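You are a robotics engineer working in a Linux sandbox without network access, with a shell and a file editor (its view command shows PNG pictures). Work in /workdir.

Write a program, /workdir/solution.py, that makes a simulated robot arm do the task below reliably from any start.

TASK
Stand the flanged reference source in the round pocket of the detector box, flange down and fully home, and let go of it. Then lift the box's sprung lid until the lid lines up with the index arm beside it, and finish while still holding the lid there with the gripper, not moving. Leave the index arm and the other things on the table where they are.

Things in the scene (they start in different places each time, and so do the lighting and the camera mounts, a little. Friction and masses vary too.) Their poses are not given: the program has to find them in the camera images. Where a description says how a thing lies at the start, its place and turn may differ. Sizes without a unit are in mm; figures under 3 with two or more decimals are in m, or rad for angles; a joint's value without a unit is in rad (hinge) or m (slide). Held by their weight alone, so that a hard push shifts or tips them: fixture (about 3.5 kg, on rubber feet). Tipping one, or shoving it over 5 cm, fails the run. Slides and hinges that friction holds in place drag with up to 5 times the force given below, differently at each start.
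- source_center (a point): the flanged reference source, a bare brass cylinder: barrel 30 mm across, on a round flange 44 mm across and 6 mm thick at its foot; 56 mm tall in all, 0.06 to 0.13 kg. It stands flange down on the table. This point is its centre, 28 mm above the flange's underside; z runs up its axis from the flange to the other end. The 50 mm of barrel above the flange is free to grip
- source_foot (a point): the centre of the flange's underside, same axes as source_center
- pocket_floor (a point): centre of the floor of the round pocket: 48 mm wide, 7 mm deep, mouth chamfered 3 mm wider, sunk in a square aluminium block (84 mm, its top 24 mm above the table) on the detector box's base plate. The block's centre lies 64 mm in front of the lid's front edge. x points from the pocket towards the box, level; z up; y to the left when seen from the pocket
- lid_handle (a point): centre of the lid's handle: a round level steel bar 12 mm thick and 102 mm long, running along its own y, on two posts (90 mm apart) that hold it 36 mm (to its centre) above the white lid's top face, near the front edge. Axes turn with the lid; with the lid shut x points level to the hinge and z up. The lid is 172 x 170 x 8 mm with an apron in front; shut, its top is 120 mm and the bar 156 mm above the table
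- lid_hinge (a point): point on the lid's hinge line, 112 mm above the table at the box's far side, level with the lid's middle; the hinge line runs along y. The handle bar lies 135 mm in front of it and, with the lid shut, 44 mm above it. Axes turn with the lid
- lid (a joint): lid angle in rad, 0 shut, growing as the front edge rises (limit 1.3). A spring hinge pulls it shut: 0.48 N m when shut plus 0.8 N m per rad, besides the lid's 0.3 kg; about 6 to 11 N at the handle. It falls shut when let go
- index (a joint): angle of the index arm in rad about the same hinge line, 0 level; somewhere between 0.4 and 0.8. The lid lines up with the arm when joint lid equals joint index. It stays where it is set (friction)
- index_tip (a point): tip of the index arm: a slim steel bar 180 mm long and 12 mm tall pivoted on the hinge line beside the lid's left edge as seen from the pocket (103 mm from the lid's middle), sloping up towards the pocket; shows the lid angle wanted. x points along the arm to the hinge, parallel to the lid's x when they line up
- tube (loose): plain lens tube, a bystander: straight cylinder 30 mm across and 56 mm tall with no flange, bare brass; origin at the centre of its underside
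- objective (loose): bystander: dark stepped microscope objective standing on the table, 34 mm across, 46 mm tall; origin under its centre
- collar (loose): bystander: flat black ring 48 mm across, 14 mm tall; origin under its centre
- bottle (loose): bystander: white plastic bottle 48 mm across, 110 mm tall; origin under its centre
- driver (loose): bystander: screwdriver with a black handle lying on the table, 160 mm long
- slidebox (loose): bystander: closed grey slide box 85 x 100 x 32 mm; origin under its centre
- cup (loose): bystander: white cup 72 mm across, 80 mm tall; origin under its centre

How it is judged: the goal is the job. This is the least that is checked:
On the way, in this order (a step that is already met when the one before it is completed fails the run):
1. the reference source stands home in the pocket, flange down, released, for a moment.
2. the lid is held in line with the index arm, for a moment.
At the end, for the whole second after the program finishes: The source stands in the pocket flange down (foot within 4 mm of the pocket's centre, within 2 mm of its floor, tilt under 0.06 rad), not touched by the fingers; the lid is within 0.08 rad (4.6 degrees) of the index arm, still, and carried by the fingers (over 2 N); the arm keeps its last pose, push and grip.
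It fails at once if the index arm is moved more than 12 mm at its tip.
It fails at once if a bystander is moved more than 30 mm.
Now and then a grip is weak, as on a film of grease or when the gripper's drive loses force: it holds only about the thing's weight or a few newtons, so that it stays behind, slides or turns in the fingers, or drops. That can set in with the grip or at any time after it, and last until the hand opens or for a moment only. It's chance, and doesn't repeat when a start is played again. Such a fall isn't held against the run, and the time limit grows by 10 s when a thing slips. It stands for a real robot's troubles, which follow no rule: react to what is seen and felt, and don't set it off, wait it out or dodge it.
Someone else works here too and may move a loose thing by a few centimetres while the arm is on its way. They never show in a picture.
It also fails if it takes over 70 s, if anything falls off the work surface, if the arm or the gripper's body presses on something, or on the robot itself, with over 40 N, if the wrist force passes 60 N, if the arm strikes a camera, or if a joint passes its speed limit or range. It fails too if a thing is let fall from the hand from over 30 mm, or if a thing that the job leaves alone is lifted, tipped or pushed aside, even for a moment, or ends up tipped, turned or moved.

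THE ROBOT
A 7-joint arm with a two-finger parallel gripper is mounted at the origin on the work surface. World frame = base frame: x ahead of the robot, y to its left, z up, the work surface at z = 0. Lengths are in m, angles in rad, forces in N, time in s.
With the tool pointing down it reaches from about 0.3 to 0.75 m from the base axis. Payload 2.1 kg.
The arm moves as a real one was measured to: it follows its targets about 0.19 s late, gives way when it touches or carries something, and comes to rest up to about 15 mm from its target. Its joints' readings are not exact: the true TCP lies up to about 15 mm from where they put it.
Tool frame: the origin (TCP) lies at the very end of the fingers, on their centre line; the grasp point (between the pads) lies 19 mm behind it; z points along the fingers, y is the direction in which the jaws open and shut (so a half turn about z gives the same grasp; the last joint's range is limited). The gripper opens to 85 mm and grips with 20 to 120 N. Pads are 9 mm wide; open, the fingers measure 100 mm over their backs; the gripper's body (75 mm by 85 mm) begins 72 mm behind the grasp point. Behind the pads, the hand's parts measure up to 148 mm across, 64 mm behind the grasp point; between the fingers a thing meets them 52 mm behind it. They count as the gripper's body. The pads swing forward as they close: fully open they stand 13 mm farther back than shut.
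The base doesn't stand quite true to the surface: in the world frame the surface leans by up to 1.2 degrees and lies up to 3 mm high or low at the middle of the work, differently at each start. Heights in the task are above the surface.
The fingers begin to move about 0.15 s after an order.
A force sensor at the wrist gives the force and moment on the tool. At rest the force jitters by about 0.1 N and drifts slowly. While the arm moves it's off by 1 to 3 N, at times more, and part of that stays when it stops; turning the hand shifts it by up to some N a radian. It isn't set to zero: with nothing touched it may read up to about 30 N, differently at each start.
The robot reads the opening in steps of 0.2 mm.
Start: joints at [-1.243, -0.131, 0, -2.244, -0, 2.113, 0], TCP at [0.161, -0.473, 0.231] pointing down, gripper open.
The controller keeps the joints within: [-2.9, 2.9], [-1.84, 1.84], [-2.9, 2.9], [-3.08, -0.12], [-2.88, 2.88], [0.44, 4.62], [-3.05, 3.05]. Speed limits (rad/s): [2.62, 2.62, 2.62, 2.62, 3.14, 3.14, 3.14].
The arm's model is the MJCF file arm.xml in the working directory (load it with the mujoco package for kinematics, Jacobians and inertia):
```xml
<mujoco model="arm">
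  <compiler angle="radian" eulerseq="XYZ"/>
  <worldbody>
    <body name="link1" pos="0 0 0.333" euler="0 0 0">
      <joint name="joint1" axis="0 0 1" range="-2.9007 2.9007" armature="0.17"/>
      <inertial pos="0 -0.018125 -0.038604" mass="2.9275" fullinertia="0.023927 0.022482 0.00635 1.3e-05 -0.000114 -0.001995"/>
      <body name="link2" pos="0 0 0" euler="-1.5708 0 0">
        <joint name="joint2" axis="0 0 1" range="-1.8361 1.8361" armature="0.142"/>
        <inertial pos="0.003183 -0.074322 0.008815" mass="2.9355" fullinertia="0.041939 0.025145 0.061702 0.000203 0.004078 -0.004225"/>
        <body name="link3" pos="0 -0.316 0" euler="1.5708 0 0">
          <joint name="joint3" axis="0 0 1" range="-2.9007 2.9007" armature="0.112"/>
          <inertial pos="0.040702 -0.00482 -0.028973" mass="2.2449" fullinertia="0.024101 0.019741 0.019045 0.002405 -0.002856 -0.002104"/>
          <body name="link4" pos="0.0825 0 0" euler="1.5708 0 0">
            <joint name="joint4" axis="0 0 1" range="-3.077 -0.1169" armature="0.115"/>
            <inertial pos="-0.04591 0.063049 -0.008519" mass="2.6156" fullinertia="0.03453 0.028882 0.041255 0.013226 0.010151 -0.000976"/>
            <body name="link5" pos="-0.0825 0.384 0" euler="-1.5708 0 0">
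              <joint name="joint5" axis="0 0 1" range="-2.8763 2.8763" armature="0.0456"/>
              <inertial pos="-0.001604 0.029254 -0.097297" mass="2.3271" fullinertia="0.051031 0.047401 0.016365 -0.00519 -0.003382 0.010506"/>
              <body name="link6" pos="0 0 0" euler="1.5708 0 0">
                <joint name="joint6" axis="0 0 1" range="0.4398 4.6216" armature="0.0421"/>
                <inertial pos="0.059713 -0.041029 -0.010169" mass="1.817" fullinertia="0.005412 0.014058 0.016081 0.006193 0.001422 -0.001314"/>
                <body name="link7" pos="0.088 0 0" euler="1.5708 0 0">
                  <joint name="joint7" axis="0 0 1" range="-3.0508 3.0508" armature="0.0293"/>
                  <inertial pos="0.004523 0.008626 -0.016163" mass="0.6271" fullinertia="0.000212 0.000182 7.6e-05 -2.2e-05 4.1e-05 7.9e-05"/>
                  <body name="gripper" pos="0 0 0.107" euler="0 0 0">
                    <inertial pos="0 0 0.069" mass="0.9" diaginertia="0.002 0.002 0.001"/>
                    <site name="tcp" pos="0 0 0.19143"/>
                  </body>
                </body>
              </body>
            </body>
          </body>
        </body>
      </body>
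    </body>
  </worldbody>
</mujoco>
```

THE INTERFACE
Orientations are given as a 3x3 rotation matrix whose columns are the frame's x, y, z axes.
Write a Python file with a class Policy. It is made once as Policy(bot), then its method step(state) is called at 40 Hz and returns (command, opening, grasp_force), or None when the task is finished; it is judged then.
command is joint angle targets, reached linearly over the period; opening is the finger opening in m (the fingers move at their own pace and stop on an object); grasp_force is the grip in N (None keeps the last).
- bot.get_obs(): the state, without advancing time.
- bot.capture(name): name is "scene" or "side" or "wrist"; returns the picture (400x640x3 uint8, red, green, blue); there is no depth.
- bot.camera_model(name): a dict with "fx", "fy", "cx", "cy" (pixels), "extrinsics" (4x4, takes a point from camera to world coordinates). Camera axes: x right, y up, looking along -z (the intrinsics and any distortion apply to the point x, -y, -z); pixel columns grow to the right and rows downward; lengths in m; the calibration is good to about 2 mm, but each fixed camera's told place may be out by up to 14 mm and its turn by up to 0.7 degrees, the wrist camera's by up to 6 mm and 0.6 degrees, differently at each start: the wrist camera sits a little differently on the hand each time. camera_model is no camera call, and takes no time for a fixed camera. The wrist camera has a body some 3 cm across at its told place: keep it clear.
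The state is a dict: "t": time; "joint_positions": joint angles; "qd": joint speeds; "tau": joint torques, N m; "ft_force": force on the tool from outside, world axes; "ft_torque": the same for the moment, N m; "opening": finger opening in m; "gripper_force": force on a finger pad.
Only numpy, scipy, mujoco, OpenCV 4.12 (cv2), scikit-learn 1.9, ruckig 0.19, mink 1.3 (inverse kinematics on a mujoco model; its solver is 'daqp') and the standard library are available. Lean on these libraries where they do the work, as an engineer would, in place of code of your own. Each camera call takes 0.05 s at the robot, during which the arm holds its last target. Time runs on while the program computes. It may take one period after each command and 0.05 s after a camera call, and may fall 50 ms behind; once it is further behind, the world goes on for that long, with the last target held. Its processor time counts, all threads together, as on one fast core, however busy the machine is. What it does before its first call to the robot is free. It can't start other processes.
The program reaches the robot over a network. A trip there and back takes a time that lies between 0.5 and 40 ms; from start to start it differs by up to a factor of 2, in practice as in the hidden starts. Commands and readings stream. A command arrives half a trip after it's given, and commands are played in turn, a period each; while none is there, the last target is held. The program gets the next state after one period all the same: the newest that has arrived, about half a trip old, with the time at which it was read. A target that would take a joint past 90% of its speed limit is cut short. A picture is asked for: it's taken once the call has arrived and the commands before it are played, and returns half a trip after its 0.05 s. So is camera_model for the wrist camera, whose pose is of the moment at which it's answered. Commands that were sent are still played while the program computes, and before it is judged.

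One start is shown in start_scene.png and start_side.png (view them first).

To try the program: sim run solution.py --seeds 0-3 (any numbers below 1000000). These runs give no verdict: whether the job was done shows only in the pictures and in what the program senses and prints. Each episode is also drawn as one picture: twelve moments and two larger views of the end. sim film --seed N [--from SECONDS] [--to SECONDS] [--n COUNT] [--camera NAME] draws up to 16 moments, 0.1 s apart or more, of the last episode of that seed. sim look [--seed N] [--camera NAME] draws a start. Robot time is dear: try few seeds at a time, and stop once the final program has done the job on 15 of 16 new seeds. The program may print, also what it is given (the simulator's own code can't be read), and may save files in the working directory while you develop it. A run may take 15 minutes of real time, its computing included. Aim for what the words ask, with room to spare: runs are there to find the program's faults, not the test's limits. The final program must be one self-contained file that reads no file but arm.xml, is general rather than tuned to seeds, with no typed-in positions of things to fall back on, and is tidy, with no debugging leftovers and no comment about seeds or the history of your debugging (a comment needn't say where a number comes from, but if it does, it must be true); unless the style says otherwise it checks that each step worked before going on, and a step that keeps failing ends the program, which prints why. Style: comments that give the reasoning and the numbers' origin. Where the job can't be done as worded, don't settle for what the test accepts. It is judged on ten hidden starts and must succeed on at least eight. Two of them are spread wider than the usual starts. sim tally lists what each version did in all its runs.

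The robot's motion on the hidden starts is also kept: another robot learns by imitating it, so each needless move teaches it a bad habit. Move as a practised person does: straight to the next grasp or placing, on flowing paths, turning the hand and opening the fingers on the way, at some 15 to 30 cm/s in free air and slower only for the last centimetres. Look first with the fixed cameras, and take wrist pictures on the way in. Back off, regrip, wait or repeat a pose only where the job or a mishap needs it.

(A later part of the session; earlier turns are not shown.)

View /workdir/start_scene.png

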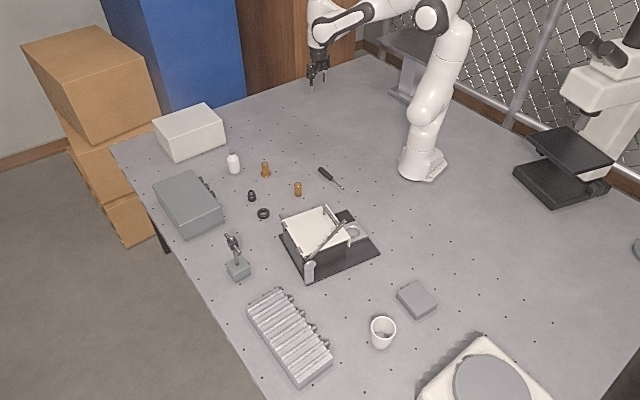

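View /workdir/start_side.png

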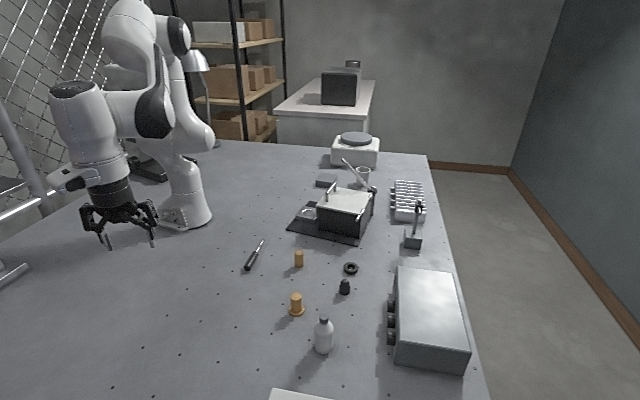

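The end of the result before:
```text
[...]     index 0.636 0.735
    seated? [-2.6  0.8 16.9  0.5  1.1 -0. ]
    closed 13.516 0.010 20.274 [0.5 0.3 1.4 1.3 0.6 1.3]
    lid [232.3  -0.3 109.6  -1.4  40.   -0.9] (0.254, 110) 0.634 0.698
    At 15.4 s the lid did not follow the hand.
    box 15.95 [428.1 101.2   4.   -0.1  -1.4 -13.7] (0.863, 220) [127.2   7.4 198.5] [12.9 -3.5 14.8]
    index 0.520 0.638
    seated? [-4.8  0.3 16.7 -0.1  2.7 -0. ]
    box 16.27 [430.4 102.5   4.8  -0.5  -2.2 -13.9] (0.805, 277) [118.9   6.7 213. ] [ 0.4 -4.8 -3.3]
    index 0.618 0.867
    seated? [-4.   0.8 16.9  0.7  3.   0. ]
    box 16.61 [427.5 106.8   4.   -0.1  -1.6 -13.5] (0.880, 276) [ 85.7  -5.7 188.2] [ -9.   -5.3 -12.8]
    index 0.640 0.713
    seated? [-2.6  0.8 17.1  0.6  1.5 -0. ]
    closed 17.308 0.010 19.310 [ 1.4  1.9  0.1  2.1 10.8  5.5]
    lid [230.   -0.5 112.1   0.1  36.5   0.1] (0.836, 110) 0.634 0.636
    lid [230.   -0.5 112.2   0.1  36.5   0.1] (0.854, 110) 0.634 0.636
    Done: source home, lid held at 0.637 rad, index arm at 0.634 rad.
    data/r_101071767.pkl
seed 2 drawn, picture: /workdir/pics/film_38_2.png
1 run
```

```bash
cd /workdir; cat > t17.py <<'E'
exec(open('solution.py').read());exec(open('tv.py').read())
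r=pickle.load(open('data/lie15.pkl','rb'));P=[p for p in r['pics'] if 'pose' in p];ims=[]
for p in P[3:26]:
    v=View(p['im'],r['cm']['wrist'],p['pose']);hide_hand(v,p['tool'],p['opening']);sp=sorted(brass_spots(v),key=lambda s:np.linalg.norm(s-(.42,-.33,0)))
    if not sp: ims.append(draw(p['im'],[],(320,200),(320,320),.5));continue
    f=fit_lying(v,sp[0]);px=v.project(apply(f.pose,brass_outline(v,f.pose)[:,0]));ims.append(draw(p['im'],px[v.sees(px)],px.mean(0),(64,64),2.5));print(round(p['t'],1),P6(f.pose),round(f.support,2),f.count)
mosaic(ims,6)
E
cp data/run15.pkl data/lie15.pkl; python t17.py >/dev/null; python -c "
import pickle,numpy as np
np.set_printoptions(precision=2,suppress=True,linewidth=150)
for l in pickle.load(open('data/run15.pkl','rb'))['log'][240::40]:print(round(l[0]['t'],1),l[0]['joint_positions'],l[2])"
```

View /workdir/m.png

View /workdir/pics/film_37_15.png

```text
6.5 [-1.14  0.18  0.52 -2.18 -0.12  2.3  -0.09] [ 0.43 -0.33  0.1  -0.48  0.    0.  ]
7.5 [-1.    0.17  0.35 -2.2  -0.07  2.36 -0.13] [ 0.43 -0.33  0.14 -0.48  0.    0.  ]
8.8 [-0.21 -0.25 -0.34 -2.91  0.9   3.23 -0.98] [ 0.37 -0.31  0.05 -0.48 -0.35 -0.67]
9.9 [ 0.52  0.1  -1.18 -2.58  2.73  2.85 -2.81] [ 0.38 -0.31  0.12 -0.48 -0.35 -0.66]
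11.1 [-0.04  0.04 -0.65 -2.68  2.65  2.78 -2.81] [ 0.39 -0.31  0.04 -0.49 -0.35 -0.66]
12.1 [-0.17 -0.02 -0.46 -2.54  2.55  2.99 -2.66] [ 0.41 -0.32  0.11 -0.49 -0.32 -0.62]
13.2 [-0.45  0.34 -0.22 -2.28  0.79  2.74 -0.73] [ 0.49 -0.37  0.1  -0.62  0.2   0.28]
14.3 [-0.41  0.71 -0.33 -1.34  0.17  1.63 -0.13] [ 0.48 -0.36  0.14 -0.62  0.2   0.28]
15.5 [-0.42 -0.18 -0.34 -2.15  0.37  2.86 -0.57] [ 0.34 -0.29  0.08 -0.5  -0.32 -0.61]
16.6 [ 1.02 -0.42 -1.92 -3.   -0.06  3.79 -0.56] [ 0.36 -0.3   0.13 -0.49 -0.35 -0.66]
17.9 [-0.09  0.55 -0.74 -2.87 -0.52  4.13  0.36] [ 0.39 -0.3   0.04 -0.5  -0.36 -0.66]
19.0 [-0.35  0.1  -0.58 -2.94 -0.56  3.81  0.16] [ 0.38 -0.3   0.13 -0.48 -0.35 -0.66]
20.2 [-0.44  0.4  -0.44 -2.89 -0.47  4.07  0.14] [ 0.39 -0.31  0.03 -0.48 -0.35 -0.66]
21.2 [-0.52  0.54 -0.32 -2.74 -0.41  4.06  0.14] [ 0.41 -0.32  0.05 -0.48 -0.35 -0.66]
22.2 [-1.1   0.13  0.07 -2.63 -1.37  3.55  1.16] [ 0.42 -0.32  0.14 -0.93  0.17 -0.41]
23.3 [-0.57  0.91 -0.56 -1.57 -2.14  4.54  2.98] [ 0.44 -0.32  0.13 -1.6   0.96 -0.03]
24.3 [-0.66  1.1  -0.52 -1.39 -2.12  4.59  3.01] [ 0.44 -0.32  0.04 -1.6   0.96 -0.03]
25.3 [-0.66  0.99 -0.52 -1.46 -2.16  4.6   3.01] [ 0.44 -0.32  0.12 -1.59  0.95 -0.03]
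26.4 [-0.59  1.02 -0.32 -0.8  -2.75  4.57  3.  ] [ 0.42 -0.33  0.13 -0.53  0.04 -0.  ]
27.5 [-0.39  0.74 -0.4  -1.62 -2.8   4.04  2.71] [ 0.4  -0.32  0.02 -0.48  0.    0.  ]
28.5 [-0.1   0.48 -0.57 -1.91 -2.8   3.99  2.73] [ 0.39 -0.21  0.09 -0.44  0.    0.  ]
29.5 [ 1.09  0.43 -1.21 -2.27 -2.56  3.93  2.98] [ 0.38  0.06  0.09 -0.33  0.    0.  ]
30.6 [ 1.02  0.76 -1.02 -1.98 -2.34  4.15  2.98] [ 0.41  0.13  0.05 -0.26  0.03  0.1 ]
31.8 [ 1.01  0.76 -1.01 -1.96 -2.34  4.15  2.98] [ 0.41  0.13  0.05 -0.26  0.03  0.1 ]
32.8 [ 1.06  0.76 -1.08 -1.97 -2.33  4.2   2.98] [ 0.41  0.13  0.11 -0.33  0.03  0.08]
34.0 [ 1.57  0.86 -1.89 -2.66 -1.5   4.15  3.03] [ 0.48  0.1   0.19 -1.78  0.09 -0.49]
35.0 [ 2.84  0.12 -2.78 -2.74  0.02  3.1   1.89] [ 0.51  0.11  0.15 -1.8   0.08 -0.53]
```

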